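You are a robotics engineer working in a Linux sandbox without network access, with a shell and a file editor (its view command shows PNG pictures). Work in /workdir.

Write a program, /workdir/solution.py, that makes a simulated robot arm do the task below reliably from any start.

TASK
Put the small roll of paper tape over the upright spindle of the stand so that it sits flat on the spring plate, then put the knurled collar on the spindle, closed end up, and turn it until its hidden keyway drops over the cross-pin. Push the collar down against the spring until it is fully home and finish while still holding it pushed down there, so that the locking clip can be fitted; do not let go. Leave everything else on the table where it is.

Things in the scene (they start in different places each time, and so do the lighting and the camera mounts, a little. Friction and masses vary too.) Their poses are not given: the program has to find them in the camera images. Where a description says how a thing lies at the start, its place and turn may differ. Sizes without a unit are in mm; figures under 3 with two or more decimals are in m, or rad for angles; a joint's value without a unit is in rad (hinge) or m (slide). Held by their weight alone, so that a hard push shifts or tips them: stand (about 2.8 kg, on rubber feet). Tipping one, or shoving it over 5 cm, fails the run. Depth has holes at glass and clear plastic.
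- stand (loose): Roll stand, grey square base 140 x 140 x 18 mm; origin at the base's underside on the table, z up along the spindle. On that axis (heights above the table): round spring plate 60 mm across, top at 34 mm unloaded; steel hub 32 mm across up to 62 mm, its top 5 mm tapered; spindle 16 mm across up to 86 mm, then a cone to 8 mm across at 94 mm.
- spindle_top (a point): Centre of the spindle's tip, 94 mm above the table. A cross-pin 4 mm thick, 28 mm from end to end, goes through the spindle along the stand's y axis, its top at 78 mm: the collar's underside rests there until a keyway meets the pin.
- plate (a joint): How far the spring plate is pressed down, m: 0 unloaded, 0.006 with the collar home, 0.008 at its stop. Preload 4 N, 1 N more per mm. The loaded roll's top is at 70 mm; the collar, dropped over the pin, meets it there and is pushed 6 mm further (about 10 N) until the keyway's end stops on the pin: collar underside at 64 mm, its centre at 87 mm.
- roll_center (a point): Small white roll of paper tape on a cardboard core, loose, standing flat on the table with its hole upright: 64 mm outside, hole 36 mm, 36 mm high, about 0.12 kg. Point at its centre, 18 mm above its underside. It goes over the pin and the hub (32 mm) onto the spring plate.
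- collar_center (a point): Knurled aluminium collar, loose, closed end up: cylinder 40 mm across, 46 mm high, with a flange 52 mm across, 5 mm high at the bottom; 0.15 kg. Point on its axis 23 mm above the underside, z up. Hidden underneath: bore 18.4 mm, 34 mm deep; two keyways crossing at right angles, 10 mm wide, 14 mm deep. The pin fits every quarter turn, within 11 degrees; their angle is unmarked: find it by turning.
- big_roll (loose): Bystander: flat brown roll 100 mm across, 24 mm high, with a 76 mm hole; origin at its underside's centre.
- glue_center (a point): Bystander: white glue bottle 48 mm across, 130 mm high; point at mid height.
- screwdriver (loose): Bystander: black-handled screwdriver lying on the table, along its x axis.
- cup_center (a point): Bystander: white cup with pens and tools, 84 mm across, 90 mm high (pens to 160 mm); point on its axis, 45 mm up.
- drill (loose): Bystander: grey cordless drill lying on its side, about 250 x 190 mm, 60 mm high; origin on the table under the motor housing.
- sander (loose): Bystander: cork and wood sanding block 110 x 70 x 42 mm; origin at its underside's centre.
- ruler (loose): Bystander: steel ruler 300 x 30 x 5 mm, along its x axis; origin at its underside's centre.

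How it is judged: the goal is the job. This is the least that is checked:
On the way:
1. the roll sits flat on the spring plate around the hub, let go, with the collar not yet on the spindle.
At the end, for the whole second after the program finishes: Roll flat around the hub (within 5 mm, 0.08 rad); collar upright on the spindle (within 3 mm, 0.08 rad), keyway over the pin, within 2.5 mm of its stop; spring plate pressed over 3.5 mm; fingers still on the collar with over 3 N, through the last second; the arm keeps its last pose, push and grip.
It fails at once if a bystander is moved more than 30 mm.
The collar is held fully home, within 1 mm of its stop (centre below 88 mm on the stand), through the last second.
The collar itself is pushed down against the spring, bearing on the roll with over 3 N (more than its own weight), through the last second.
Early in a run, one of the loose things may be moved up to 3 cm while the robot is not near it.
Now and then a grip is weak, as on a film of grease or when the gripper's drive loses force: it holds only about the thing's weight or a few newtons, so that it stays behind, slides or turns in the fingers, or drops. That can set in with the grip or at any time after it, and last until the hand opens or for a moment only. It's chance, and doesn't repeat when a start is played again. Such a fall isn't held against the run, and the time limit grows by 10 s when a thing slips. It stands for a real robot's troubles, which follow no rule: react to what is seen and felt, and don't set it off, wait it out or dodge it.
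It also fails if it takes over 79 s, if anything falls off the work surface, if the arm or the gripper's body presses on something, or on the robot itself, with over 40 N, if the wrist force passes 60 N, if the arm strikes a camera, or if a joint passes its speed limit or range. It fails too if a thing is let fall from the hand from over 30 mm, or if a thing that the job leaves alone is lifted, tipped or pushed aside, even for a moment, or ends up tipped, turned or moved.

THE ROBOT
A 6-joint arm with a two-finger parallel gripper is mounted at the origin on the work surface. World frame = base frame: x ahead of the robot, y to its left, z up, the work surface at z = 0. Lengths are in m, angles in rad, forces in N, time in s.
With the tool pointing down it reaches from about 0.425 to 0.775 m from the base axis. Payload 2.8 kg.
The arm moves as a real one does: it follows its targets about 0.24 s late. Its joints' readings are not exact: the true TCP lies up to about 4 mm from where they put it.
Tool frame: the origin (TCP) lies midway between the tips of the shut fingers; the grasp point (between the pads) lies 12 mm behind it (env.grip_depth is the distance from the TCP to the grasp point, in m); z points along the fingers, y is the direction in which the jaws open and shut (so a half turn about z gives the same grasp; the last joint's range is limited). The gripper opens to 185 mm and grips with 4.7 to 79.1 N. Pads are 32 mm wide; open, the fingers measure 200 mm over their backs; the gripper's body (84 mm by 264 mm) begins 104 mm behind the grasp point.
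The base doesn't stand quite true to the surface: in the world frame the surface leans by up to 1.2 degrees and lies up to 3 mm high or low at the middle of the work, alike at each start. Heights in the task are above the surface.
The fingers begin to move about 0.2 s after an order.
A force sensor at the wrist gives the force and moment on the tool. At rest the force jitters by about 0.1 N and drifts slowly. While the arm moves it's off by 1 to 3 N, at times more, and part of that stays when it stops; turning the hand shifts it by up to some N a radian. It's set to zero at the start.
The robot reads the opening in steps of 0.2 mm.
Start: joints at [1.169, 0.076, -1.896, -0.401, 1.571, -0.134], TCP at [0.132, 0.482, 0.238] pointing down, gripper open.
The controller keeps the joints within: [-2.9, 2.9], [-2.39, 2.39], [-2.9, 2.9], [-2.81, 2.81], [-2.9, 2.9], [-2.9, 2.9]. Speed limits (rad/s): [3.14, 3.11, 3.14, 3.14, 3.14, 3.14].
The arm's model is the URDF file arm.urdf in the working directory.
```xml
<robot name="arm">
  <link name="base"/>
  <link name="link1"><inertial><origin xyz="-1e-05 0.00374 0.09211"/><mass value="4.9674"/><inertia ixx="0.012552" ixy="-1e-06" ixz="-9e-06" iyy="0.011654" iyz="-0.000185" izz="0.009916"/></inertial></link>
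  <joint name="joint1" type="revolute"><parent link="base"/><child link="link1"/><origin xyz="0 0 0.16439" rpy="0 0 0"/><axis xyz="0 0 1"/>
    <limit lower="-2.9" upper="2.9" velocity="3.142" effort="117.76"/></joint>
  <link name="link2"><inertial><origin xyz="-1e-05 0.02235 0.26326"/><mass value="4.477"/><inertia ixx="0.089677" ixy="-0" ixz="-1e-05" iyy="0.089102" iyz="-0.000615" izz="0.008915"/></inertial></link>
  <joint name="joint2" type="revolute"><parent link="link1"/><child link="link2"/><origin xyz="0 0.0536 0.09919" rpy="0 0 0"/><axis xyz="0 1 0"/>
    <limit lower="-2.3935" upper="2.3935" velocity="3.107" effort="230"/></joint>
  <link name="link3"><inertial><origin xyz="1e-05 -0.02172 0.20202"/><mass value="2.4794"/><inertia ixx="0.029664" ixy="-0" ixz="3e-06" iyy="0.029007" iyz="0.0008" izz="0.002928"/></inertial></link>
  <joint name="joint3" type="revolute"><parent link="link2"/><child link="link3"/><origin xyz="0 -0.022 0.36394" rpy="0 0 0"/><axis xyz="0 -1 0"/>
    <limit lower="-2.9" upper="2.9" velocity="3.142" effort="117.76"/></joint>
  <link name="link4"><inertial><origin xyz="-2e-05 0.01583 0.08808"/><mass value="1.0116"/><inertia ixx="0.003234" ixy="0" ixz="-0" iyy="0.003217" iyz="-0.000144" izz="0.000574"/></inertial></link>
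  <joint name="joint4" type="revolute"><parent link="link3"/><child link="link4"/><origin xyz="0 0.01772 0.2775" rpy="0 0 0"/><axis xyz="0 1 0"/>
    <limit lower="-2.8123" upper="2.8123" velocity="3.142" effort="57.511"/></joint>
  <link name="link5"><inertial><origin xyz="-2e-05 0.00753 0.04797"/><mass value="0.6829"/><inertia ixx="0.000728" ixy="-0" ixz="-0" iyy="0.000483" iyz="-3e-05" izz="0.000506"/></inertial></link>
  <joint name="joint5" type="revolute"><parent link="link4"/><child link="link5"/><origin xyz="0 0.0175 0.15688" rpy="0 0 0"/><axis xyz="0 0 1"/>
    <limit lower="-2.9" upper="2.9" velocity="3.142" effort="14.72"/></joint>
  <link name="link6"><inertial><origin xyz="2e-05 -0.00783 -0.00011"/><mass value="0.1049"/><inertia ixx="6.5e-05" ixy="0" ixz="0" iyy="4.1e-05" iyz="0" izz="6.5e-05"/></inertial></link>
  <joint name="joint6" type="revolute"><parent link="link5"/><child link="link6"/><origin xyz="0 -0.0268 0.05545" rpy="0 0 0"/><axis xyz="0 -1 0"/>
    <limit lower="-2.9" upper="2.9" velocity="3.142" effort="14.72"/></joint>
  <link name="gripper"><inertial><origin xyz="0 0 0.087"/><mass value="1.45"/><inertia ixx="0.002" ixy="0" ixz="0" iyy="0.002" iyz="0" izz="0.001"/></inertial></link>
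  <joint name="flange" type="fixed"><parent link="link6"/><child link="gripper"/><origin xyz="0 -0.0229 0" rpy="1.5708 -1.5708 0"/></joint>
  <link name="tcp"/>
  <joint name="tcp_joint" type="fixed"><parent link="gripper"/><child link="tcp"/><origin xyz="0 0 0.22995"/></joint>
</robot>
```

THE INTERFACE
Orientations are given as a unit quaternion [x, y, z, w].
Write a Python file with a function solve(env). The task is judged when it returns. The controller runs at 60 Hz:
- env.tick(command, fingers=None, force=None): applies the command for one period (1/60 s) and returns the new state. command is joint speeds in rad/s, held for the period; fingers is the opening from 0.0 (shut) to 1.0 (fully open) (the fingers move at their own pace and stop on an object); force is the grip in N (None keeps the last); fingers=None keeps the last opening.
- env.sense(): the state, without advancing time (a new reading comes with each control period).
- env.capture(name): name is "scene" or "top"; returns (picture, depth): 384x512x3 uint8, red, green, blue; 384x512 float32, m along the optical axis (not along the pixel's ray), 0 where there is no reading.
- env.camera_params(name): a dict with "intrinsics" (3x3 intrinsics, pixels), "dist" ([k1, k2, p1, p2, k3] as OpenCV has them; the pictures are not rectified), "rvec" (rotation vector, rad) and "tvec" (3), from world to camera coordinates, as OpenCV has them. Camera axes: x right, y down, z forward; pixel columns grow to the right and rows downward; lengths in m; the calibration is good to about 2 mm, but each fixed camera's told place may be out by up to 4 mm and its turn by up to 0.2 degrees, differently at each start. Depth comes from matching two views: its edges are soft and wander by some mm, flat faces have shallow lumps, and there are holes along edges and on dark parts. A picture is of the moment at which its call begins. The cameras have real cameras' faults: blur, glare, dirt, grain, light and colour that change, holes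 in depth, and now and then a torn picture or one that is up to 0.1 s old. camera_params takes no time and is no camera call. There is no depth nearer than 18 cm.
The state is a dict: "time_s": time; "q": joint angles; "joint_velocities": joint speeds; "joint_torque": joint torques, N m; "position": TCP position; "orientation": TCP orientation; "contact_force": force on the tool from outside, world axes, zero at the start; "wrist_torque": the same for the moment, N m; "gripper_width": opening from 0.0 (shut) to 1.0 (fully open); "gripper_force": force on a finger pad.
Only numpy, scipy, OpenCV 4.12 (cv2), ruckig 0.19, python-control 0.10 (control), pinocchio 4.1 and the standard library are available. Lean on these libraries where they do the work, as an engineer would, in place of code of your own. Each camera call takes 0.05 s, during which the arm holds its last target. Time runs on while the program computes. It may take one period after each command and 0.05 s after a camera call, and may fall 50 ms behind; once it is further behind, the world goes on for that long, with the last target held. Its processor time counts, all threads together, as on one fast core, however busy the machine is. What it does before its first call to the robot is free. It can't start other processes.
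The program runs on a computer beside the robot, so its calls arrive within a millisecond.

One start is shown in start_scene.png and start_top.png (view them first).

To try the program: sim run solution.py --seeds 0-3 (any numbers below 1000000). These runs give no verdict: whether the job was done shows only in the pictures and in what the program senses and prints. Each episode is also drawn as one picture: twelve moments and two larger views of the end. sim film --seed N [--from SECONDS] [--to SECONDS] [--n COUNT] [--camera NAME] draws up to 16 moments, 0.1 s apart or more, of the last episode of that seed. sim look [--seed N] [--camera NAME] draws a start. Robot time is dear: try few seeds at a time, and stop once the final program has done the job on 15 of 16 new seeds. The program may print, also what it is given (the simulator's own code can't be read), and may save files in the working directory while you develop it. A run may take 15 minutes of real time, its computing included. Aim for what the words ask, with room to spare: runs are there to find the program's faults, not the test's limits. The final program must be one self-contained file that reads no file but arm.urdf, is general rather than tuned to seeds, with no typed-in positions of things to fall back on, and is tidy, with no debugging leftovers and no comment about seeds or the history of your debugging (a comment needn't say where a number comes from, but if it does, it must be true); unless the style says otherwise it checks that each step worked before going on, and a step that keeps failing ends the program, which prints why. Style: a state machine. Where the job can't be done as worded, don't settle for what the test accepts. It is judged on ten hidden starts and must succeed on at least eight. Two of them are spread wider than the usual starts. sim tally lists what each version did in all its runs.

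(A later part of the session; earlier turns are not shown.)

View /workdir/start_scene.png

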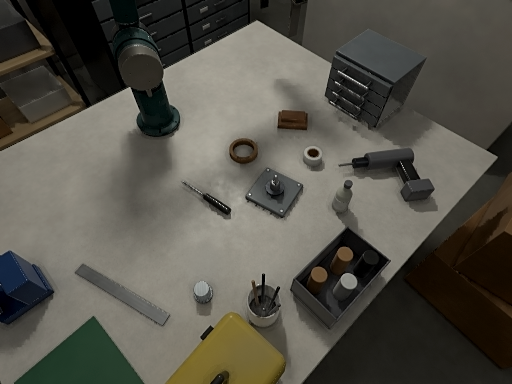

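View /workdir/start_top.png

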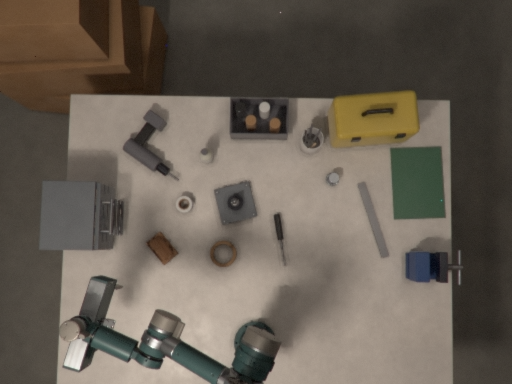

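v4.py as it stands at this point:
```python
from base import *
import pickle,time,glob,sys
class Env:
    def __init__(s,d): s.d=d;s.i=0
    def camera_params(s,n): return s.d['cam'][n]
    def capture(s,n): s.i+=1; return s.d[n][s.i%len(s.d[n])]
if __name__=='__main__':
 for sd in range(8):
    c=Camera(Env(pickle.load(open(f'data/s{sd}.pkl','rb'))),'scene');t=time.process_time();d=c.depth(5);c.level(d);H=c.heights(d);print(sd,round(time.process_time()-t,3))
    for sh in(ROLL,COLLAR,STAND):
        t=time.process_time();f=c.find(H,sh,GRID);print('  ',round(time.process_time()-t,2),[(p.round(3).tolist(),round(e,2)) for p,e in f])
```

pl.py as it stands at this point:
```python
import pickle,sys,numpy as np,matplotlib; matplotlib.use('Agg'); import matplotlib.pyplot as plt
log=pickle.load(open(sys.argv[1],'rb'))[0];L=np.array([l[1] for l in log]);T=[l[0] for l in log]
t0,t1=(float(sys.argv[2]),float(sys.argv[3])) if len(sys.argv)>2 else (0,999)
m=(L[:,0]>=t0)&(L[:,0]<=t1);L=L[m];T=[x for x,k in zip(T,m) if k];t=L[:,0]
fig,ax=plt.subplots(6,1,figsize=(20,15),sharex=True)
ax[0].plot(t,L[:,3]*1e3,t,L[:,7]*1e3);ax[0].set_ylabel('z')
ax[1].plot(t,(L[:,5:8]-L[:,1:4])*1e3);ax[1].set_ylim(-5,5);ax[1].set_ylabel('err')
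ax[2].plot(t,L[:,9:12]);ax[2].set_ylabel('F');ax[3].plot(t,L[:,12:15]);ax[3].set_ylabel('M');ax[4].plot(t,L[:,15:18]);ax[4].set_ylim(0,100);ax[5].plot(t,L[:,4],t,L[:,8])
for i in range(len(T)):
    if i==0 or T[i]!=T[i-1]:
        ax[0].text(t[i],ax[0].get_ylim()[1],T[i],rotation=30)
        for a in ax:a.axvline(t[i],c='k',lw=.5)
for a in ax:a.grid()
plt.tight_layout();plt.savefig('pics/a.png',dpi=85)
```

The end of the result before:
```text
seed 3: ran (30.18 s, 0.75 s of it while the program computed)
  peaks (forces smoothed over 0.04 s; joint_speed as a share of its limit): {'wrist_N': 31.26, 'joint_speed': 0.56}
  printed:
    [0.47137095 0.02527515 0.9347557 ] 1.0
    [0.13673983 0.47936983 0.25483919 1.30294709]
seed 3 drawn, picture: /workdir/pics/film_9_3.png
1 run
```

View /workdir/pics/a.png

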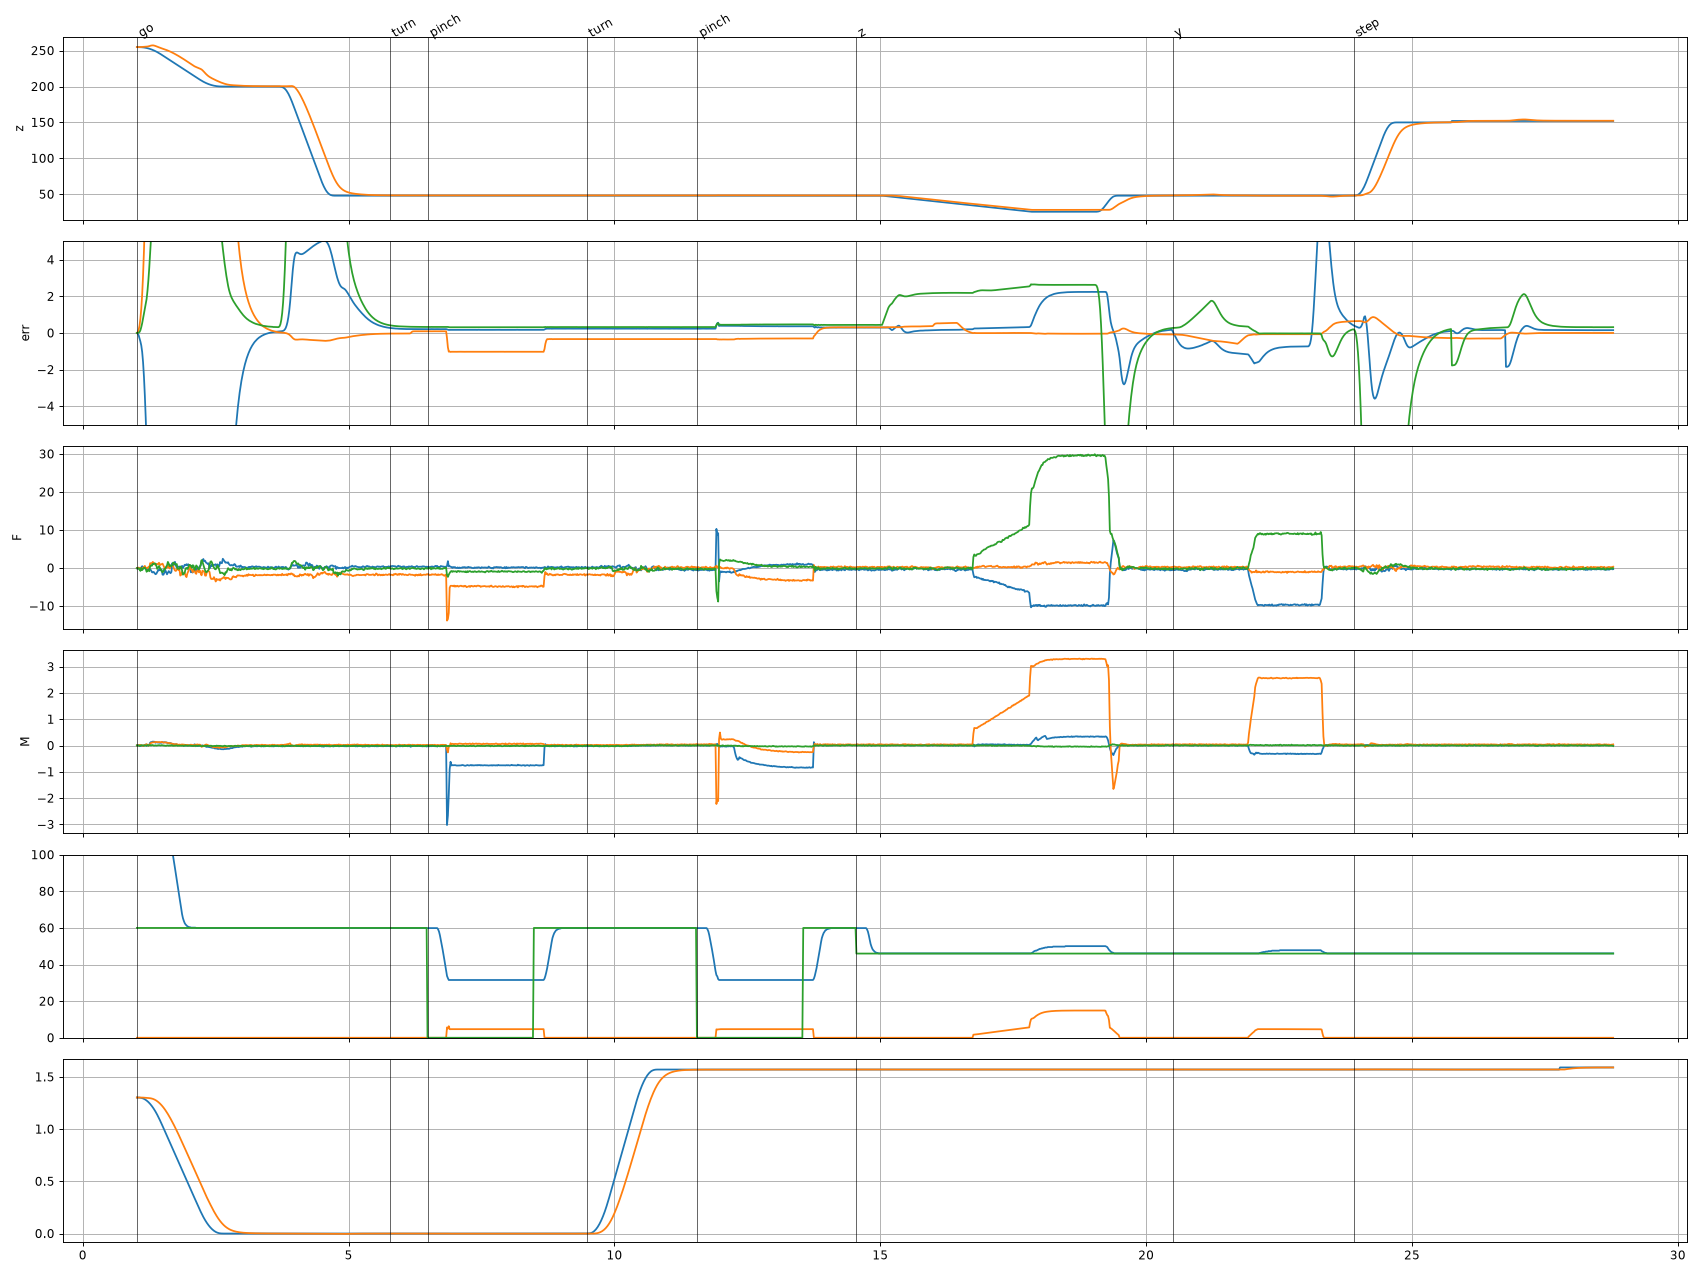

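```bash
cd /workdir; python - <<'E'
import pickle,numpy as np
np.set_printoptions(linewidth=200,precision=2,suppress=True)
log=pickle.load(open('data/exp.pkl','rb'))[0];L=np.array([l[1] for l in log])
def show(a,b,k=1):
    for r in L[(L[:,0]>a)&(L[:,0]<b)][::k]: print('%.2f'%r[0],'tgt',r[1:4]*1e3,'p',r[5:8]*1e3,'F',r[9:12],'w',r[15:17],'dq mrad',(r[24:30]-r[18:24])*1e3)
    print()
show(6.7,7.0);show(11.85,12.5,2);show(16.6,18.4,5);show(20.4,22.4,5);show(25.7,27.7,3)
E
```

View /workdir/pics/film_9_3.png

```text
6.72 tgt [471.37  25.28  48.  ] p [471.58  25.37  48.33] F [ 0.22 -1.76 -0.27] w [55.97  0.  ] dq mrad [ 0.03 -0.55 -0.13 -0.53  0.36  0.  ]
6.73 tgt [471.37  25.28  48.  ] p [471.58  25.37  48.33] F [ 0.53 -1.74 -0.2 ] w [53.5  0. ] dq mrad [ 0.02 -0.55 -0.13 -0.53  0.37  0.01]
6.75 tgt [471.37  25.28  48.  ] p [471.58  25.37  48.33] F [ 0.43 -1.62 -0.22] w [51.04  0.  ] dq mrad [ 0.02 -0.55 -0.13 -0.53  0.37  0.  ]
6.77 tgt [471.37  25.28  48.  ] p [471.58  25.37  48.33] F [ 0.4  -1.76 -0.24] w [48.33  0.  ] dq mrad [ 0.02 -0.55 -0.13 -0.53  0.37  0.  ]
6.78 tgt [471.37  25.28  48.  ] p [471.58  25.37  48.33] F [ 0.37 -1.91 -0.05] w [45.61  0.  ] dq mrad [ 0.02 -0.55 -0.13 -0.53  0.37  0.01]
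6.80 tgt [471.37  25.28  48.  ] p [471.58  25.37  48.33] F [ 0.28 -2.07 -0.07] w [42.65  0.  ] dq mrad [ 0.02 -0.55 -0.13 -0.53  0.36  0.  ]
6.82 tgt [471.37  25.28  48.  ] p [471.58  25.37  48.33] F [ 0.36 -1.9   0.04] w [39.7  0. ] dq mrad [ 0.02 -0.55 -0.13 -0.53  0.37  0.  ]
6.83 tgt [471.37  25.28  48.  ] p [471.58  25.37  48.33] F [ 0.16 -1.7   0.03] w [36.49  0.  ] dq mrad [ 0.02 -0.55 -0.13 -0.53  0.37  0.  ]
6.85 tgt [471.37  25.28  48.  ] p [471.57  24.99  48.34] F [  0.56 -13.84  -1.88] w [33.78  5.64] dq mrad [-0.05 -0.55 -0.12 -0.55 -0.86  0.01]
6.87 tgt [471.37  25.28  48.  ] p [471.56  24.49  48.33] F [  1.8  -13.41  -2.34] w [32.55  5.07] dq mrad [-0.43 -0.52 -0.09 -0.54 -2.01  0.01]
6.88 tgt [471.37  25.28  48.  ] p [471.54  24.25  48.32] F [  0.41 -11.82  -1.75] w [31.56  6.31] dq mrad [-0.76 -0.54 -0.12 -0.52 -2.31  0.01]
6.90 tgt [471.37  25.28  48.  ] p [471.54  24.26  48.31] F [ 0.49 -5.19 -1.31] w [31.56  4.67] dq mrad [-0.9  -0.53 -0.13 -0.51 -2.06  0.01]
6.92 tgt [471.37  25.28  48.  ] p [471.54  24.24  48.31] F [ 0.32 -4.69 -0.97] w [31.56  4.71] dq mrad [-1.   -0.54 -0.13 -0.51 -1.95  0.  ]
6.93 tgt [471.37  25.28  48.  ] p [471.54  24.25  48.31] F [ 0.27 -4.69 -0.79] w [31.56  4.7 ] dq mrad [-1.   -0.54 -0.14 -0.51 -1.92  0.  ]
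6.95 tgt [471.37  25.28  48.  ] p [471.54  24.25  48.31] F [ 0.02 -4.69 -1.03] w [31.56  4.7 ] dq mrad [-1.01 -0.54 -0.14 -0.51 -1.91  0.  ]
6.97 tgt [471.37  25.28  48.  ] p [471.54  24.25  48.31] F [ 0.25 -4.82 -0.83] w [31.56  4.7 ] dq mrad [-1.   -0.53 -0.14 -0.51 -1.92  0.  ]
6.98 tgt [471.37  25.28  48.  ] p [471.54  24.25  48.31] F [ 0.12 -4.61 -0.93] w [31.56  4.7 ] dq mrad [-1.   -0.54 -0.14 -0.51 -1.92  0.  ]

11.87 tgt [471.37  25.28  48.  ] p [471.61  24.94  48.32] F [-0.5  -0.07 -0.34] w [42.65  0.  ] dq mrad [-0.95 -0.55 -0.13 -0.52  0.47  0.06]
11.90 tgt [471.37  25.28  48.  ] p [471.61  24.94  48.32] F [-0.61  0.02 -0.32] w [36.49  0.  ] dq mrad [-0.95 -0.55 -0.13 -0.52  0.48  0.04]
11.93 tgt [471.37  25.28  48.  ] p [471.89  24.93  48.52] F [ 8.72  0.1  -7.76] w [33.53  4.53] dq mrad [-0.96 -0.53 -0.02 -1.34  0.53  0.04]
11.97 tgt [471.37  25.28  48.  ] p [471.75  24.92  48.44] F [-3.52 -0.19  1.01] w [31.56  4.69] dq mrad [-0.95 -0.51 -0.3  -1.42  0.44  0.05]
12.00 tgt [471.37  25.28  48.  ] p [471.76  24.92  48.45] F [-0.86  0.11  2.06] w [31.56  4.71] dq mrad [-0.94 -0.49 -0.28 -1.44  0.45  0.05]
12.03 tgt [471.37  25.28  48.  ] p [471.76  24.92  48.45] F [-0.95 -0.08  1.92] w [31.56  4.71] dq mrad [-0.94 -0.5  -0.29 -1.45  0.46  0.05]
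12.07 tgt [471.37  25.28  48.  ] p [471.76  24.92  48.45] F [-1.02 -0.1   1.9 ] w [31.56  4.71] dq mrad [-0.94 -0.5  -0.29 -1.45  0.46  0.05]
12.10 tgt [471.37  25.28  48.  ] p [471.77  24.92  48.45] F [-1.17 -0.12  2.15] w [31.56  4.71] dq mrad [-0.95 -0.5  -0.29 -1.45  0.46  0.04]
12.13 tgt [471.37  25.28  48.  ] p [471.77  24.92  48.45] F [-0.98  0.03  1.94] w [31.56  4.71] dq mrad [-0.95 -0.5  -0.29 -1.45  0.46  0.04]
12.17 tgt [471.37  25.28  48.  ] p [471.76  24.92  48.45] F [-0.87 -0.26  1.84] w [31.56  4.71] dq mrad [-0.95 -0.5  -0.29 -1.45  0.46  0.04]
12.20 tgt [471.37  25.28  48.  ] p [471.77  24.92  48.45] F [-1.27 -0.06  1.86] w [31.56  4.71] dq mrad [-0.95 -0.5  -0.29 -1.45  0.46  0.05]
12.23 tgt [471.37  25.28  48.  ] p [471.76  24.92  48.45] F [-1.13 -0.22  2.11] w [31.56  4.71] dq mrad [-0.95 -0.49 -0.29 -1.45  0.46  0.04]
12.27 tgt [471.37  25.28  48.  ] p [471.76  24.94  48.45] F [-1.17 -0.89  1.95] w [31.56  4.7 ] dq mrad [-0.87 -0.5  -0.29 -1.45  0.38  0.04]
12.30 tgt [471.37  25.28  48.  ] p [471.76  24.95  48.45] F [-0.87 -1.82  1.7 ] w [31.56  4.7 ] dq mrad [-0.79 -0.49 -0.28 -1.45  0.3   0.05]
12.33 tgt [471.37  25.28  48.  ] p [471.76  24.96  48.45] F [-0.63 -2.08  1.58] w [31.56  4.7 ] dq mrad [-0.76 -0.5  -0.28 -1.46  0.27  0.05]
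12.37 tgt [471.37  25.28  48.  ] p [471.75  24.96  48.45] F [-0.59 -1.94  1.68] w [31.56  4.7 ] dq mrad [-0.71 -0.49 -0.28 -1.46  0.17  0.05]
12.40 tgt [471.37  25.28  48.  ] p [471.76  24.96  48.46] F [-0.38 -2.03  1.58] w [31.56  4.7 ] dq mrad [-0.64 -0.49 -0.28 -1.46  0.06  0.05]
12.43 tgt [471.37  25.28  48.  ] p [471.75  24.96  48.46] F [-0.27 -2.01  1.23] w [31.56  4.7 ] dq mrad [-0.58 -0.49 -0.28 -1.46 -0.03  0.05]
12.47 tgt [471.37  25.28  48.  ] p [471.75  24.96  48.46] F [-0.22 -2.42  1.28] w [31.56  4.7 ] dq mrad [-0.52 -0.49 -0.27 -1.46 -0.12  0.05]

16.62 tgt [471.37  25.28  35.33] p [471.57  25.41  37.52] F [-0.44  0.24 -0.09] w [46.11  0.  ] dq mrad [ 0.43 -7.73  0.9   7.69 -0.13 -0.14]
16.70 tgt [471.37  25.28  34.67] p [471.57  25.3   36.86] F [-0.42  0.06  0.16] w [46.11  0.  ] dq mrad [ 0.21 -7.74  0.88  7.67 -0.13 -0.12]
16.78 tgt [471.37  25.28  34.  ] p [471.62  25.27  36.25] F [-2.38  0.1   3.21] w [46.11  1.78] dq mrad [ 0.1  -7.85  0.83  7.54 -0.01 -0.11]
16.87 tgt [471.37  25.28  33.33] p [471.62  25.27  35.65] F [-2.72  0.41  3.76] w [46.11  2.08] dq mrad [ 0.07 -8.05  0.72  7.52  0.   -0.09]
16.95 tgt [471.37  25.28  32.67] p [471.63  25.27  35.  ] F [-3.19  0.55  4.86] w [46.11  2.4 ] dq mrad [ 0.08 -8.09  0.71  7.52 -0.   -0.08]
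17.03 tgt [471.37  25.28  32.  ] p [471.63  25.27  34.32] F [-3.24  0.47  5.52] w [46.11  2.74] dq mrad [ 0.08 -8.06  0.71  7.51 -0.01 -0.07]
17.12 tgt [471.37  25.28  31.33] p [471.64  25.27  33.67] F [-3.38  0.26  5.94] w [46.11  3.06] dq mrad [ 0.09 -8.07  0.69  7.47 -0.01 -0.06]
17.20 tgt [471.37  25.28  30.67] p [471.65  25.27  33.02] F [-3.83  0.62  6.75] w [46.11  3.38] dq mrad [ 0.09 -8.13  0.65  7.43 -0.01 -0.04]
17.28 tgt [471.37  25.28  30.  ] p [471.65  25.27  32.38] F [-4.26  0.14  6.9 ] w [46.11  3.7 ] dq mrad [ 0.1  -8.19  0.6   7.39 -0.02 -0.03]
17.37 tgt [471.37  25.28  29.33] p [471.66  25.27  31.74] F [-4.77  0.17  7.9 ] w [46.11  4.01] dq mrad [ 0.1  -8.26  0.55  7.36 -0.02 -0.02]
17.45 tgt [471.37  25.28  28.67] p [471.67  25.28  31.1 ] F [-5.    0.24  8.37] w [46.11  4.33] dq mrad [ 0.12 -8.33  0.51  7.31 -0.02 -0.  ]
17.53 tgt [471.37  25.28  28.  ] p [471.67  25.28  30.46] F [-5.46  0.11  9.08] w [46.11  4.65] dq mrad [ 0.12 -8.4   0.46  7.28 -0.02  0.01]
17.62 tgt [471.37  25.28  27.33] p [471.68  25.28  29.82] F [-5.76  0.33  9.87] w [46.11  4.97] dq mrad [ 0.13 -8.46  0.41  7.23 -0.03  0.02]
17.70 tgt [471.37  25.28  26.67] p [471.69  25.28  29.18] F [-5.75  0.39 10.45] w [46.11  5.29] dq mrad [ 0.13 -8.53  0.36  7.19 -0.04  0.04]
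17.78 tgt [471.37  25.28  26.  ] p [471.69  25.28  28.54] F [-6.33  0.39 11.06] w [46.11  5.6 ] dq mrad [ 0.14 -8.59  0.31  7.15 -0.04  0.05]
17.87 tgt [471.37  25.28  25.6 ] p [472.04  25.26  28.25] F [-10.02   0.96  20.96] w [46.6  10.59] dq mrad [ 0.16 -7.98  0.19  5.14 -0.02  0.06]
17.95 tgt [471.37  25.28  25.6 ] p [472.62  25.25  28.24] F [-10.03   1.29  24.46] w [47.83 12.33] dq mrad [ 0.16 -6.31  0.22  1.61  0.08  0.07]
18.03 tgt [471.37  25.28  25.6 ] p [473.04  25.24  28.23] F [-9.93  1.22 27.08] w [48.82 13.53] dq mrad [ 0.16 -5.12  0.25 -0.9   0.17  0.07]
18.12 tgt [471.37  25.28  25.6 ] p [473.28  25.23  28.22] F [-10.22   1.26  28.21] w [49.31 14.17] dq mrad [ 0.17 -4.4   0.25 -2.41  0.23  0.08]
18.20 tgt [471.37  25.28  25.6 ] p [473.43  25.24  28.22] F [-9.92  1.26 28.97] w [49.56 14.49] dq mrad [ 0.17 -4.    0.26 -3.28  0.29  0.07]
18.28 tgt [471.37  25.28  25.6 ] p [473.52  25.24  28.23] F [-9.92  1.33 29.12] w [49.81 14.67] dq mrad [ 0.17 -3.78  0.27 -3.78  0.3   0.08]
18.37 tgt [471.37  25.28  25.6 ] p [473.56  25.24  28.23] F [-9.97  1.43 29.49] w [49.81 14.77] dq mrad [ 0.17 -3.65  0.27 -4.05  0.3   0.07]

20.42 tgt [471.37  25.28  48.  ] p [471.53  25.19  48.24] F [-0.37  0.16 -0.44] w [46.11  0.  ] dq mrad [-0.31 -0.36 -0.23 -0.66  0.29 -0.39]
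20.50 tgt [471.47  25.28  48.  ] p [471.55  25.19  48.27] F [-0.46  0.31 -0.28] w [46.11  0.  ] dq mrad [-0.33 -0.54 -0.55 -0.86  0.29 -0.41]
20.58 tgt [471.97  25.28  48.  ] p [471.58  25.19  48.29] F [-0.36  0.22 -0.1 ] w [46.11  0.  ] dq mrad [-0.42 -1.09 -2.23 -2.    0.3  -0.5 ]
20.67 tgt [472.47  25.28  48.  ] p [471.75  25.18  48.35] F [-0.59  0.04 -0.18] w [46.11  0.  ] dq mrad [-0.51 -1.61 -3.47 -2.81  0.3  -0.58]
20.75 tgt [472.97  25.28  48.  ] p [472.13  25.14  48.5 ] F [-0.67  0.15 -0.15] w [46.11  0.  ] dq mrad [-0.6  -2.13 -4.18 -3.35  0.3  -0.67]
20.83 tgt [473.47  25.28  48.  ] p [472.63  25.1   48.7 ] F [-0.45  0.14 -0.31] w [46.11  0.  ] dq mrad [-0.69 -2.65 -4.57 -3.66  0.3  -0.76]
20.92 tgt [473.97  25.28  48.  ] p [473.18  25.05  48.91] F [-0.4   0.39  0.04] w [46.11  0.  ] dq mrad [-0.77 -3.17 -4.8  -3.84  0.3  -0.85]
21.00 tgt [474.47  25.28  48.  ] p [473.75  25.    49.14] F [-0.33  0.42 -0.09] w [46.11  0.  ] dq mrad [-0.86 -3.7  -4.93 -3.94  0.3  -0.91]
21.08 tgt [474.97  25.28  48.  ] p [474.35  24.95  49.37] F [-0.62  0.24 -0.13] w [46.11  0.  ] dq mrad [-0.95 -4.22 -5.   -3.99  0.3  -0.47]
21.17 tgt [475.47  25.28  48.  ] p [474.95  24.9   49.61] F [-0.25  0.19 -0.1 ] w [46.11  0.  ] dq mrad [-1.03 -4.75 -5.05 -4.01  0.31 -0.55]
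21.25 tgt [475.97  25.28  48.  ] p [475.53  24.85  49.74] F [-0.36  0.06 -0.02] w [46.11  0.  ] dq mrad [-1.12 -5.01 -5.06 -4.08  0.31 -0.54]
21.33 tgt [476.47  25.28  48.  ] p [475.85  24.83  49.39] F [-0.44  0.12 -0.3 ] w [46.11  0.  ] dq mrad [-1.21 -4.28 -5.07 -4.04  0.31 -0.22]
21.42 tgt [476.97  25.28  48.  ] p [476.11  24.81  48.96] F [-0.32  0.24 -0.09] w [46.11  0.  ] dq mrad [-1.3  -3.4  -5.13 -4.    0.31 -0.3 ]
21.50 tgt [477.47  25.28  48.  ] p [476.47  24.78  48.67] F [-0.36  0.24 -0.09] w [46.11  0.  ] dq mrad [-1.39 -2.79 -5.14 -4.01  0.31 -0.39]
21.58 tgt [477.97  25.28  48.  ] p [476.9   24.75  48.51] F [-0.21  0.23  0.1 ] w [46.11  0.  ] dq mrad [-1.47 -2.45 -5.13 -4.02  0.31 -0.47]
21.67 tgt [478.47  25.28  48.  ] p [477.37  24.71  48.43] F [-0.38  0.38 -0.06] w [46.11  0.  ] dq mrad [-1.55 -2.27 -5.12 -4.02  0.32 -0.08]
21.75 tgt [478.97  25.28  48.  ] p [477.85  24.76  48.38] F [-0.48  0.29  0.03] w [46.11  0.  ] dq mrad [-1.46 -2.17 -5.12 -4.03  0.31 -0.16]
21.83 tgt [479.47  25.28  48.  ] p [478.33  24.98  48.36] F [-0.46  0.06  0.2 ] w [46.11  0.  ] dq mrad [-1.   -2.12 -5.12 -4.02  0.31 -0.25]
21.92 tgt [479.97  25.28  48.  ] p [478.8   25.15  48.35] F [-0.57 -0.05  0.  ] w [46.11  0.19] dq mrad [-0.64 -2.1  -5.13 -4.01  0.3  -0.34]
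22.00 tgt [480.47  25.28  48.  ] p [478.96  25.18  48.18] F [-5.38 -1.09  4.67] w [46.11  2.62] dq mrad [-0.55 -2.19 -5.58 -3.62  0.18 -0.43]
22.08 tgt [480.67  25.28  48.  ] p [479.06  25.19  48.04] F [-9.47 -1.17  8.63] w [46.11  4.51] dq mrad [-0.43 -2.13 -5.18 -2.54 -0.04 -0.09]
22.17 tgt [480.67  25.28  48.  ] p [479.27  25.21  47.98] F [-9.75 -1.21  8.83] w [46.6   4.71] dq mrad [-0.27 -1.85 -4.05 -1.35 -0.18  0.01]
22.25 tgt [480.67  25.28  48.  ] p [479.54  25.21  47.98] F [-9.72 -0.87  8.74] w [47.09  4.7 ] dq mrad [-0.21 -1.56 -3.04 -0.6  -0.21  0.01]
22.33 tgt [480.67  25.28  48.  ] p [479.72  25.21  47.98] F [-9.88 -0.92  8.94] w [47.34  4.71] dq mrad [-0.17 -1.37 -2.41 -0.16 -0.21  0.01]

25.72 tgt [471.37  25.28 150.  ] p [471.48  25.   150.2 ] F [-0.09  0.08 -0.14] w [46.11  0.  ] dq mrad [-0.55 -0.4  -0.29 -0.65 -0.03 -0.11]
25.77 tgt [471.37  25.28 152.  ] p [471.49  25.   150.23] F [ 0.1   0.24 -0.06] w [46.11  0.  ] dq mrad [-0.59  4.7  -4.06 -9.55 -0.03 -0.13]
25.82 tgt [471.37  25.28 152.  ] p [471.39  25.   150.29] F [-0.2   0.2  -0.55] w [46.11  0.  ] dq mrad [-0.6   4.35 -3.78 -8.54 -0.03 -0.11]
25.87 tgt [471.37  25.28 152.  ] p [471.36  25.   150.6 ] F [-0.36 -0.05 -0.23] w [46.11  0.  ] dq mrad [-0.6   3.51 -3.16 -6.98 -0.03 -0.09]
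25.92 tgt [471.37  25.28 152.  ] p [471.47  24.99 151.07] F [-0.25  0.35 -0.01] w [46.11  0.  ] dq mrad [-0.59  2.49 -2.38 -5.56 -0.03 -0.07]
25.97 tgt [471.37  25.28 152.  ] p [471.58  24.98 151.52] F [ 0.05  0.27 -0.38] w [46.11  0.  ] dq mrad [-0.59  1.57 -1.7  -4.35 -0.03 -0.05]
26.02 tgt [471.37  25.28 152.  ] p [471.64  24.97 151.83] F [-0.35  0.36 -0.34] w [46.11  0.  ] dq mrad [-0.59  0.87 -1.19 -3.36 -0.03 -0.04]
26.07 tgt [471.37  25.28 152.  ] p [471.63  24.97 152.01] F [-0.32  0.41 -0.34] w [46.11  0.  ] dq mrad [-0.6   0.4  -0.87 -2.58 -0.03 -0.03]
26.12 tgt [471.37  25.28 152.  ] p [471.61  24.97 152.11] F [-0.37  0.27 -0.25] w [46.11  0.  ] dq mrad [-0.59  0.09 -0.66 -1.98 -0.03 -0.02]
26.17 tgt [471.37  25.28 152.  ] p [471.57  24.97 152.16] F [-0.15  0.42 -0.16] w [46.11  0.  ] dq mrad [-0.59 -0.09 -0.53 -1.55 -0.03 -0.02]
26.22 tgt [471.37  25.28 152.  ] p [471.55  24.97 152.18] F [-0.23  0.35 -0.34] w [46.11  0.  ] dq mrad [-0.59 -0.21 -0.43 -1.24 -0.03 -0.01]
26.27 tgt [471.37  25.28 152.  ] p [471.54  24.97 152.2 ] F [-0.38  0.51 -0.25] w [46.11  0.  ] dq mrad [-0.59 -0.28 -0.35 -1.02 -0.03 -0.01]
26.32 tgt [471.37  25.28 152.  ] p [471.53  24.97 152.22] F [-0.06  0.24 -0.13] w [46.11  0.  ] dq mrad [-0.59 -0.34 -0.3  -0.87 -0.03 -0.01]
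26.37 tgt [471.37  25.28 152.  ] p [471.53  24.97 152.24] F [-0.34  0.31 -0.41] w [46.11  0.  ] dq mrad [-0.6  -0.39 -0.25 -0.76 -0.03 -0.  ]
26.42 tgt [471.37  25.28 152.  ] p [471.53  24.97 152.25] F [-0.19  0.39 -0.57] w [46.11  0.  ] dq mrad [-0.59 -0.42 -0.22 -0.69 -0.03 -0.01]
26.47 tgt [471.37  25.28 152.  ] p [471.53  24.97 152.27] F [-0.3   0.48 -0.13] w [46.11  0.  ] dq mrad [-0.59 -0.45 -0.19 -0.64 -0.03 -0.  ]
26.52 tgt [471.37  25.28 152.  ] p [471.53  24.97 152.27] F [-0.44  0.35 -0.23] w [46.11  0.  ] dq mrad [-0.59 -0.47 -0.17 -0.6  -0.03 -0.  ]
26.57 tgt [471.37  25.28 152.  ] p [471.53  24.97 152.28] F [-0.24  0.33 -0.29] w [46.11  0.  ] dq mrad [-0.6  -0.49 -0.17 -0.58 -0.03 -0.  ]
26.62 tgt [471.37  25.28 152.  ] p [471.53  24.97 152.29] F [-0.32  0.35 -0.18] w [46.11  0.  ] dq mrad [-0.59 -0.51 -0.15 -0.56 -0.03  0.  ]
26.67 tgt [471.37  25.28 152.  ] p [471.53  24.98 152.29] F [-0.26  0.12 -0.27] w [46.11  0.  ] dq mrad [-0.59 -0.52 -0.15 -0.54 -0.03  0.01]
26.72 tgt [471.37  25.28 152.  ] p [471.53  25.08 152.3 ] F [-0.19  0.33 -0.27] w [46.11  0.  ] dq mrad [-0.38 -0.52 -0.14 -0.55 -0.03  0.  ]
26.77 tgt [473.37  25.28 152.  ] p [471.52  25.19 152.3 ] F [-0.27  0.28 -0.25] w [46.11  0.  ] dq mrad [-0.49 -5.24 -6.45 -2.14 -0.02 -0.34]
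26.82 tgt [473.37  25.28 152.  ] p [471.57  25.26 152.35] F [-0.24  0.34 -0.42] w [46.11  0.  ] dq mrad [-0.32 -5.24 -6.26 -1.99 -0.03 -0.34]
26.87 tgt [473.37  25.28 152.  ] p [471.9   25.29 152.63] F [-0.35  0.23 -0.4 ] w [46.11  0.  ] dq mrad [-0.18 -5.24 -5.4  -1.7  -0.03 -0.34]
26.92 tgt [473.37  25.28 152.  ] p [472.45  25.29 153.09] F [-0.19  0.23 -0.34] w [46.11  0.  ] dq mrad [-0.08 -5.24 -4.14 -1.5  -0.03 -0.34]
26.97 tgt [473.37  25.28 152.  ] p [472.96  25.28 153.53] F [-0.36  0.39 -0.23] w [46.11  0.  ] dq mrad [-0.02 -5.24 -2.97 -1.32 -0.03 -0.34]
27.02 tgt [473.37  25.28 152.  ] p [473.34  25.26 153.84] F [-0.41  0.3  -0.05] w [46.11  0.  ] dq mrad [ 0.02 -5.24 -2.08 -1.13 -0.02 -0.34]
27.07 tgt [473.37  25.28 152.  ] p [473.58  25.25 154.05] F [-0.22 -0.01 -0.24] w [46.11  0.  ] dq mrad [ 0.04 -5.24 -1.48 -0.97 -0.02  0.09]
27.12 tgt [473.37  25.28 152.  ] p [473.72  25.24 154.12] F [-0.26  0.23  0.14] w [46.11  0.  ] dq mrad [ 0.05 -5.09 -1.08 -0.88 -0.03  0.11]
27.17 tgt [473.37  25.28 152.  ] p [473.76  25.24 153.93] F [-0.28  0.13 -0.18] w [46.11  0.  ] dq mrad [ 0.04 -4.47 -0.8  -0.78 -0.02  0.12]
27.22 tgt [473.37  25.28 152.  ] p [473.71  25.25 153.6 ] F [-0.21  0.04 -0.34] w [46.11  0.  ] dq mrad [ 0.04 -3.67 -0.63 -0.67 -0.03  0.12]
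27.27 tgt [473.37  25.28 152.  ] p [473.64  25.26 153.25] F [-0.43  0.24 -0.07] w [46.11  0.  ] dq mrad [ 0.05 -2.87 -0.52 -0.59 -0.03  0.12]
27.32 tgt [473.37  25.28 152.  ] p [473.59  25.26 152.97] F [-0.41  0.22 -0.16] w [46.11  0.  ] dq mrad [ 0.05 -2.22 -0.44 -0.55 -0.03  0.12]
27.37 tgt [473.37  25.28 152.  ] p [473.56  25.27 152.77] F [-0.19  0.1   0.  ] w [46.11  0.  ] dq mrad [ 0.05 -1.73 -0.37 -0.53 -0.02  0.12]
27.42 tgt [473.37  25.28 152.  ] p [473.54  25.27 152.63] F [-0.18  0.2  -0.22] w [46.11  0.  ] dq mrad [ 0.05 -1.38 -0.31 -0.53 -0.02  0.12]
27.47 tgt [473.37  25.28 152.  ] p [473.54  25.27 152.54] F [-0.28  0.21 -0.34] w [46.11  0.  ] dq mrad [ 0.05 -1.14 -0.26 -0.54 -0.03  0.12]
27.52 tgt [473.37  25.28 152.  ] p [473.54  25.27 152.48] F [-0.34  0.26 -0.57] w [46.11  0.  ] dq mrad [ 0.05 -0.97 -0.22 -0.53 -0.02  0.12]
27.57 tgt [473.37  25.28 152.  ] p [473.54  25.27 152.44] F [-0.4   0.14 -0.5 ] w [46.11  0.  ] dq mrad [ 0.05 -0.86 -0.18 -0.54 -0.02  0.12]
27.62 tgt [473.37  25.28 152.  ] p [473.53  25.27 152.4 ] F [-0.29  0.07 -0.39] w [46.11  0.  ] dq mrad [ 0.05 -0.77 -0.17 -0.53 -0.03  0.11]
27.67 tgt [473.37  25.28 152.  ] p [473.53  25.28 152.38] F [-0.38  0.11 -0.18] w [46.11  0.  ] dq mrad [ 0.05 -0.71 -0.16 -0.53 -0.03  0.12]
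```

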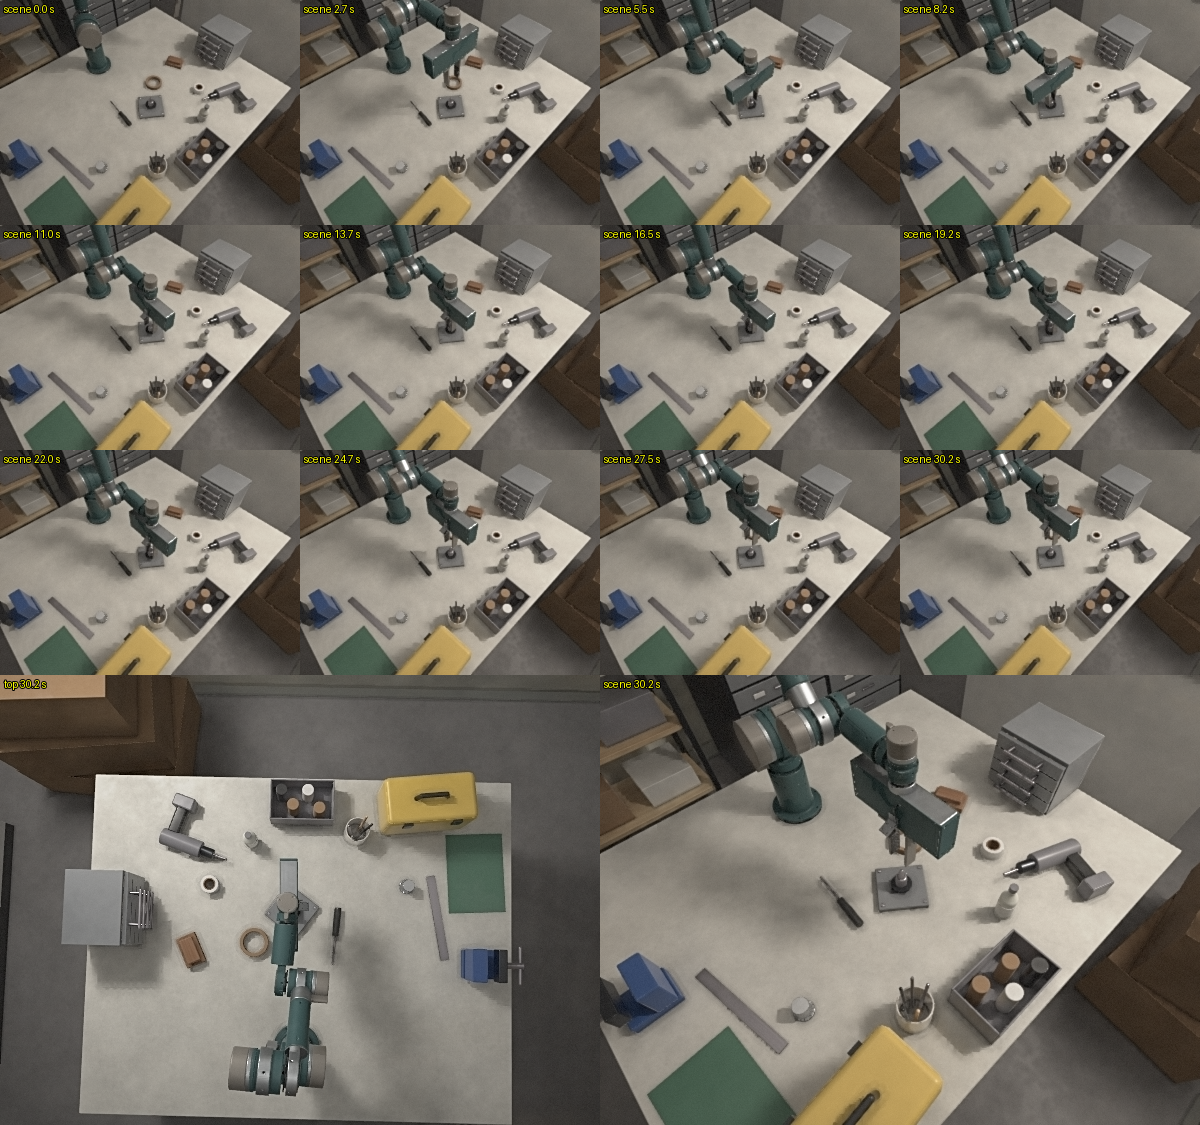

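```bash
cd /workdir; python - <<'E'
import pickle,numpy as np,cv2
from scipy.optimize import least_squares
from scipy.signal import lfilter
import matplotlib; matplotlib.use('Agg'); import matplotlib.pyplot as plt
log,im=pickle.load(open('data/exp.pkl','rb'));L=np.array([l[1] for l in log]);t=L[:,0];print(np.diff(t).max())
m=(t<6.5)|((t>9.5)&(t<11.5))|((t>23.9)&(t<25.7))
fig,ax=plt.subplots(6,1,figsize=(16,13))
for j in range(6):
    u=L[:,18+j]-L[0,18+j];y=L[:,24+j]-L[0,18+j]
    def sim(x):
        v=np.interp(t-x[0],t,u)
        for T in x[1:3]:
            a=T/(T+1/60);v=lfilter([1-a],[1,-a],v)
        return v+x[3]
    r=least_squares(lambda x:(sim(x)-y)[m]*1e3,[.05,.05,.12,0],loss='soft_l1');print(j,r.x.round(4),r.x[:3].sum(),np.abs(r.fun).max())
    ax[j].plot(t,(y-sim(r.x))*1e3);ax[j].plot(t,np.gradient(u)*60*10)
plt.savefig('pics/a.png')
cv2.imwrite('pics/b.png',cv2.resize(im[0][0][20:220,180:380,::-1],None,fx=5,fy=5,interpolation=cv2.INTER_CUBIC))
E
```

View /workdir/pics/a.png

View /workdir/pics/b.png

```text
0.01670000000000016
0 [ 0.0765  0.0172  0.1462 -0.0003] 0.23986079012366257 11.270677105225587
1 [ 0.0598  0.0469  0.1288 -0.0009] 0.23546047339881754 7.667326941545732
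2 [ 0.1098 -0.0083  0.1568 -0.0005] 0.2582236845686634 6.519643783991697
3 [ 0.0321  0.0735  0.1332 -0.0007] 0.238720466232956 4.880134695231186
4 [0.2613 0.2566 0.0881 0.0003] 0.6059790665812369 20.193101197145474
5 [2.600e-02 8.800e-02 1.207e-01 1.000e-04] 0.23470270293320306 11.67929691386138
<stdin>:15: RuntimeWarning: overflow encountered in multiply
scipy/optimize/_lsq/least_squares.py:235: RuntimeWarning: overflow encountered in square
  z = (f / f_scale) ** 2
```

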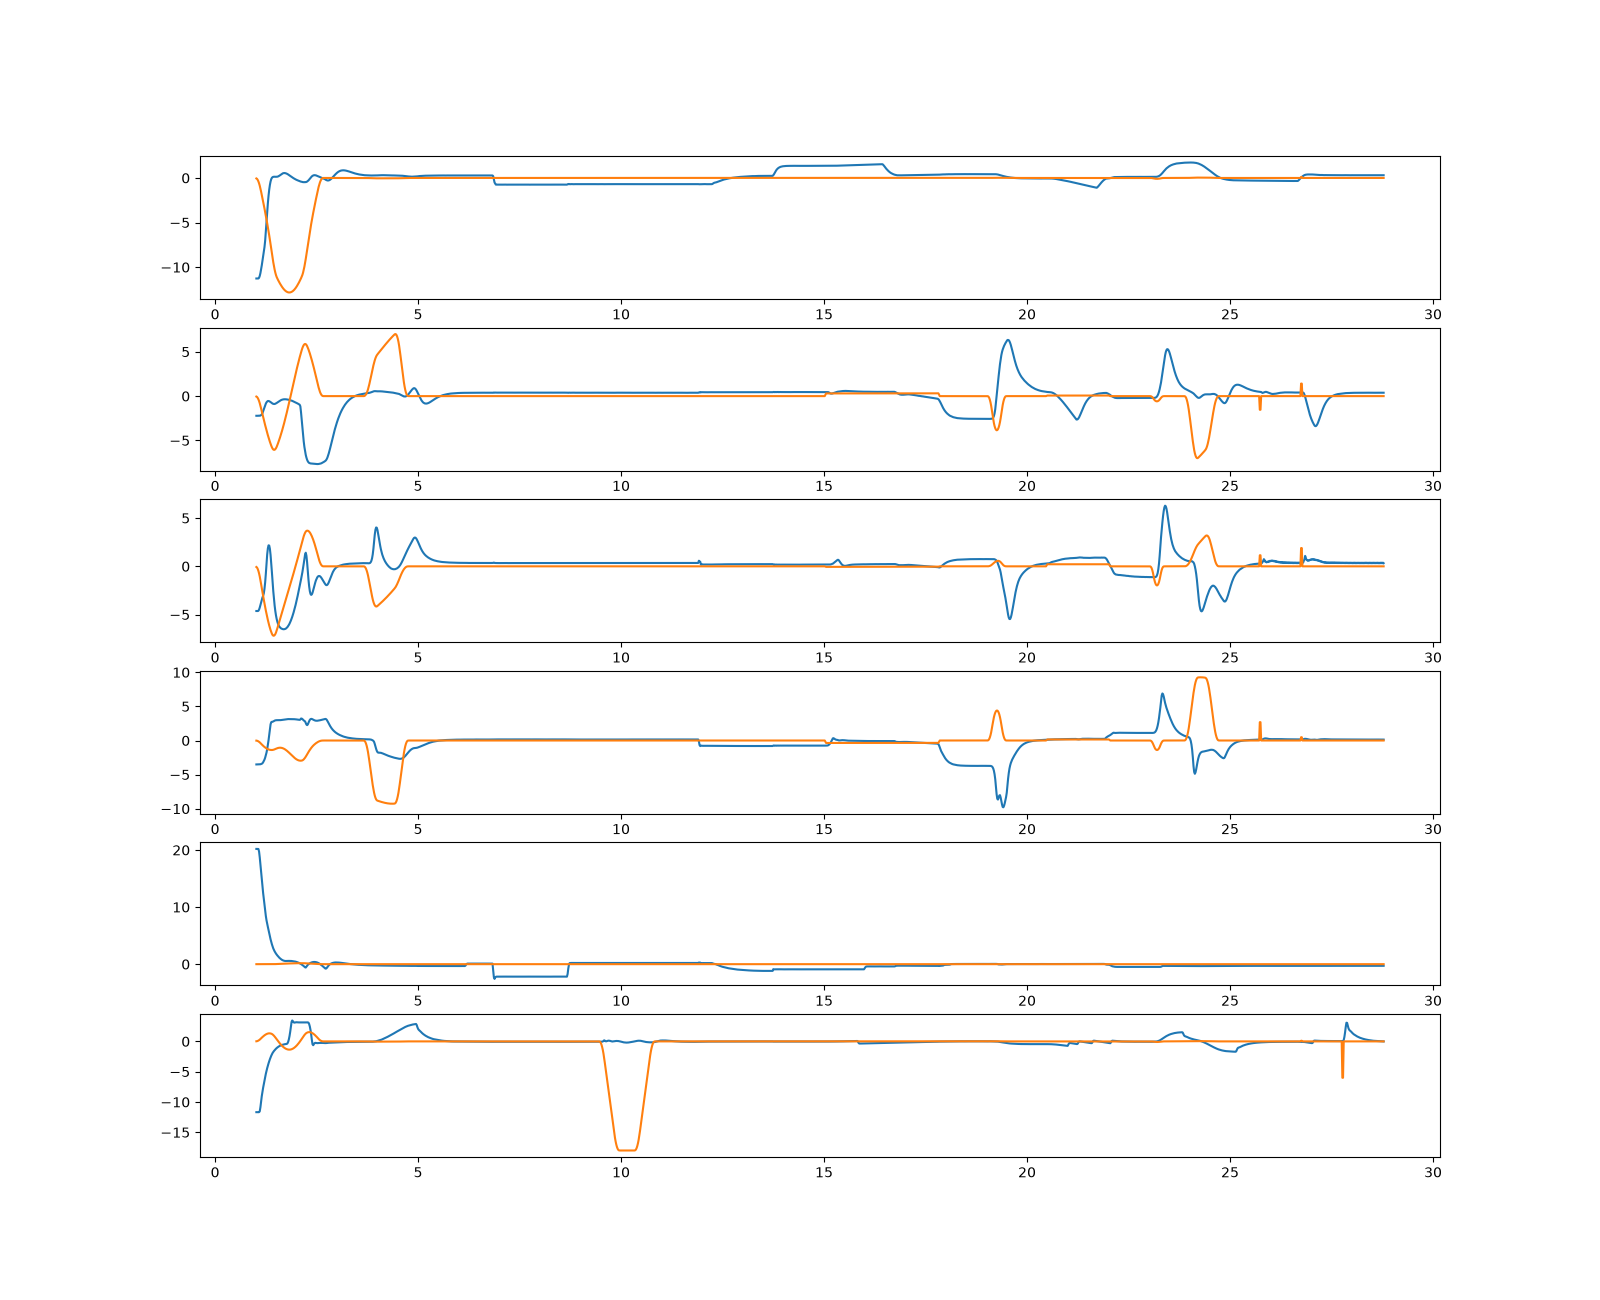

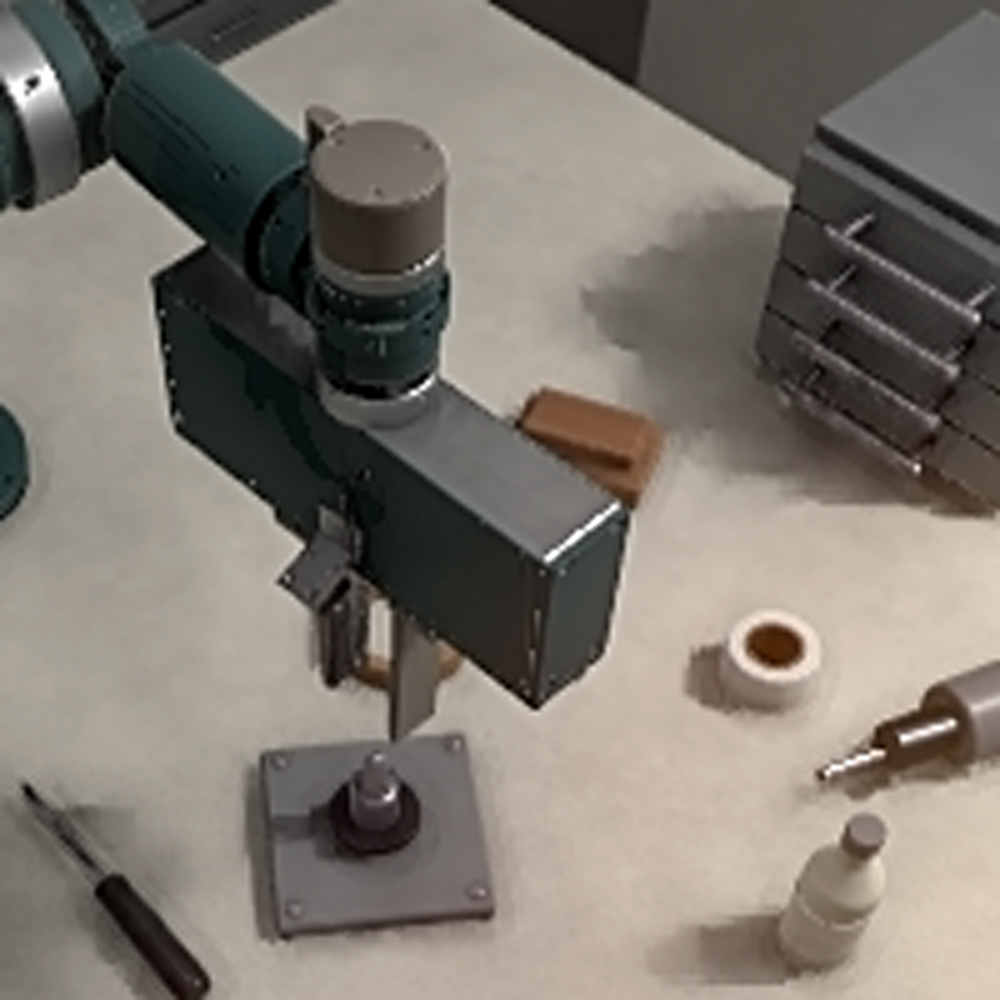

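```bash
cd /workdir; cat > v5.py <<'E'
from v4 import *
import matplotlib; matplotlib.use('Agg'); import matplotlib.pyplot as plt
log,im=pickle.load(open('data/exp.pkl','rb'));p=log[-1][1][5:9]
c=Camera(Env(pickle.load(open('data/s3.pkl','rb'))),'scene');d=c.depth(5);c.level(d)
P=c.eye+c.rays*im[0][1][...,None];P=P[im[0][1]>0]-p[:3];P=P[(abs(P[:,0])<.25)&(abs(P[:,1])<.2)&(P[:,2]>-.03)]
fig,ax=plt.subplots(1,3,figsize=(21,9));ax[0].scatter(P[:,1],P[:,2],c=P[:,0],s=6);ax[1].scatter(P[:,0],P[:,2],c=P[:,1],s=6)
P=(c.eye+c.rays*d[...,None]).reshape(-1,3);P=P[(P[:,0]>.3)&(P[:,0]<.9)&(P[:,2]>.01)&(P[:,2]<.4)];ax[2].scatter(P[:,1],P[:,2],c=P[:,0],s=3)
for a in ax:a.grid()
plt.tight_layout();plt.savefig('pics/a.png',dpi=85)
E
python v5.py
```

View /workdir/pics/a.png

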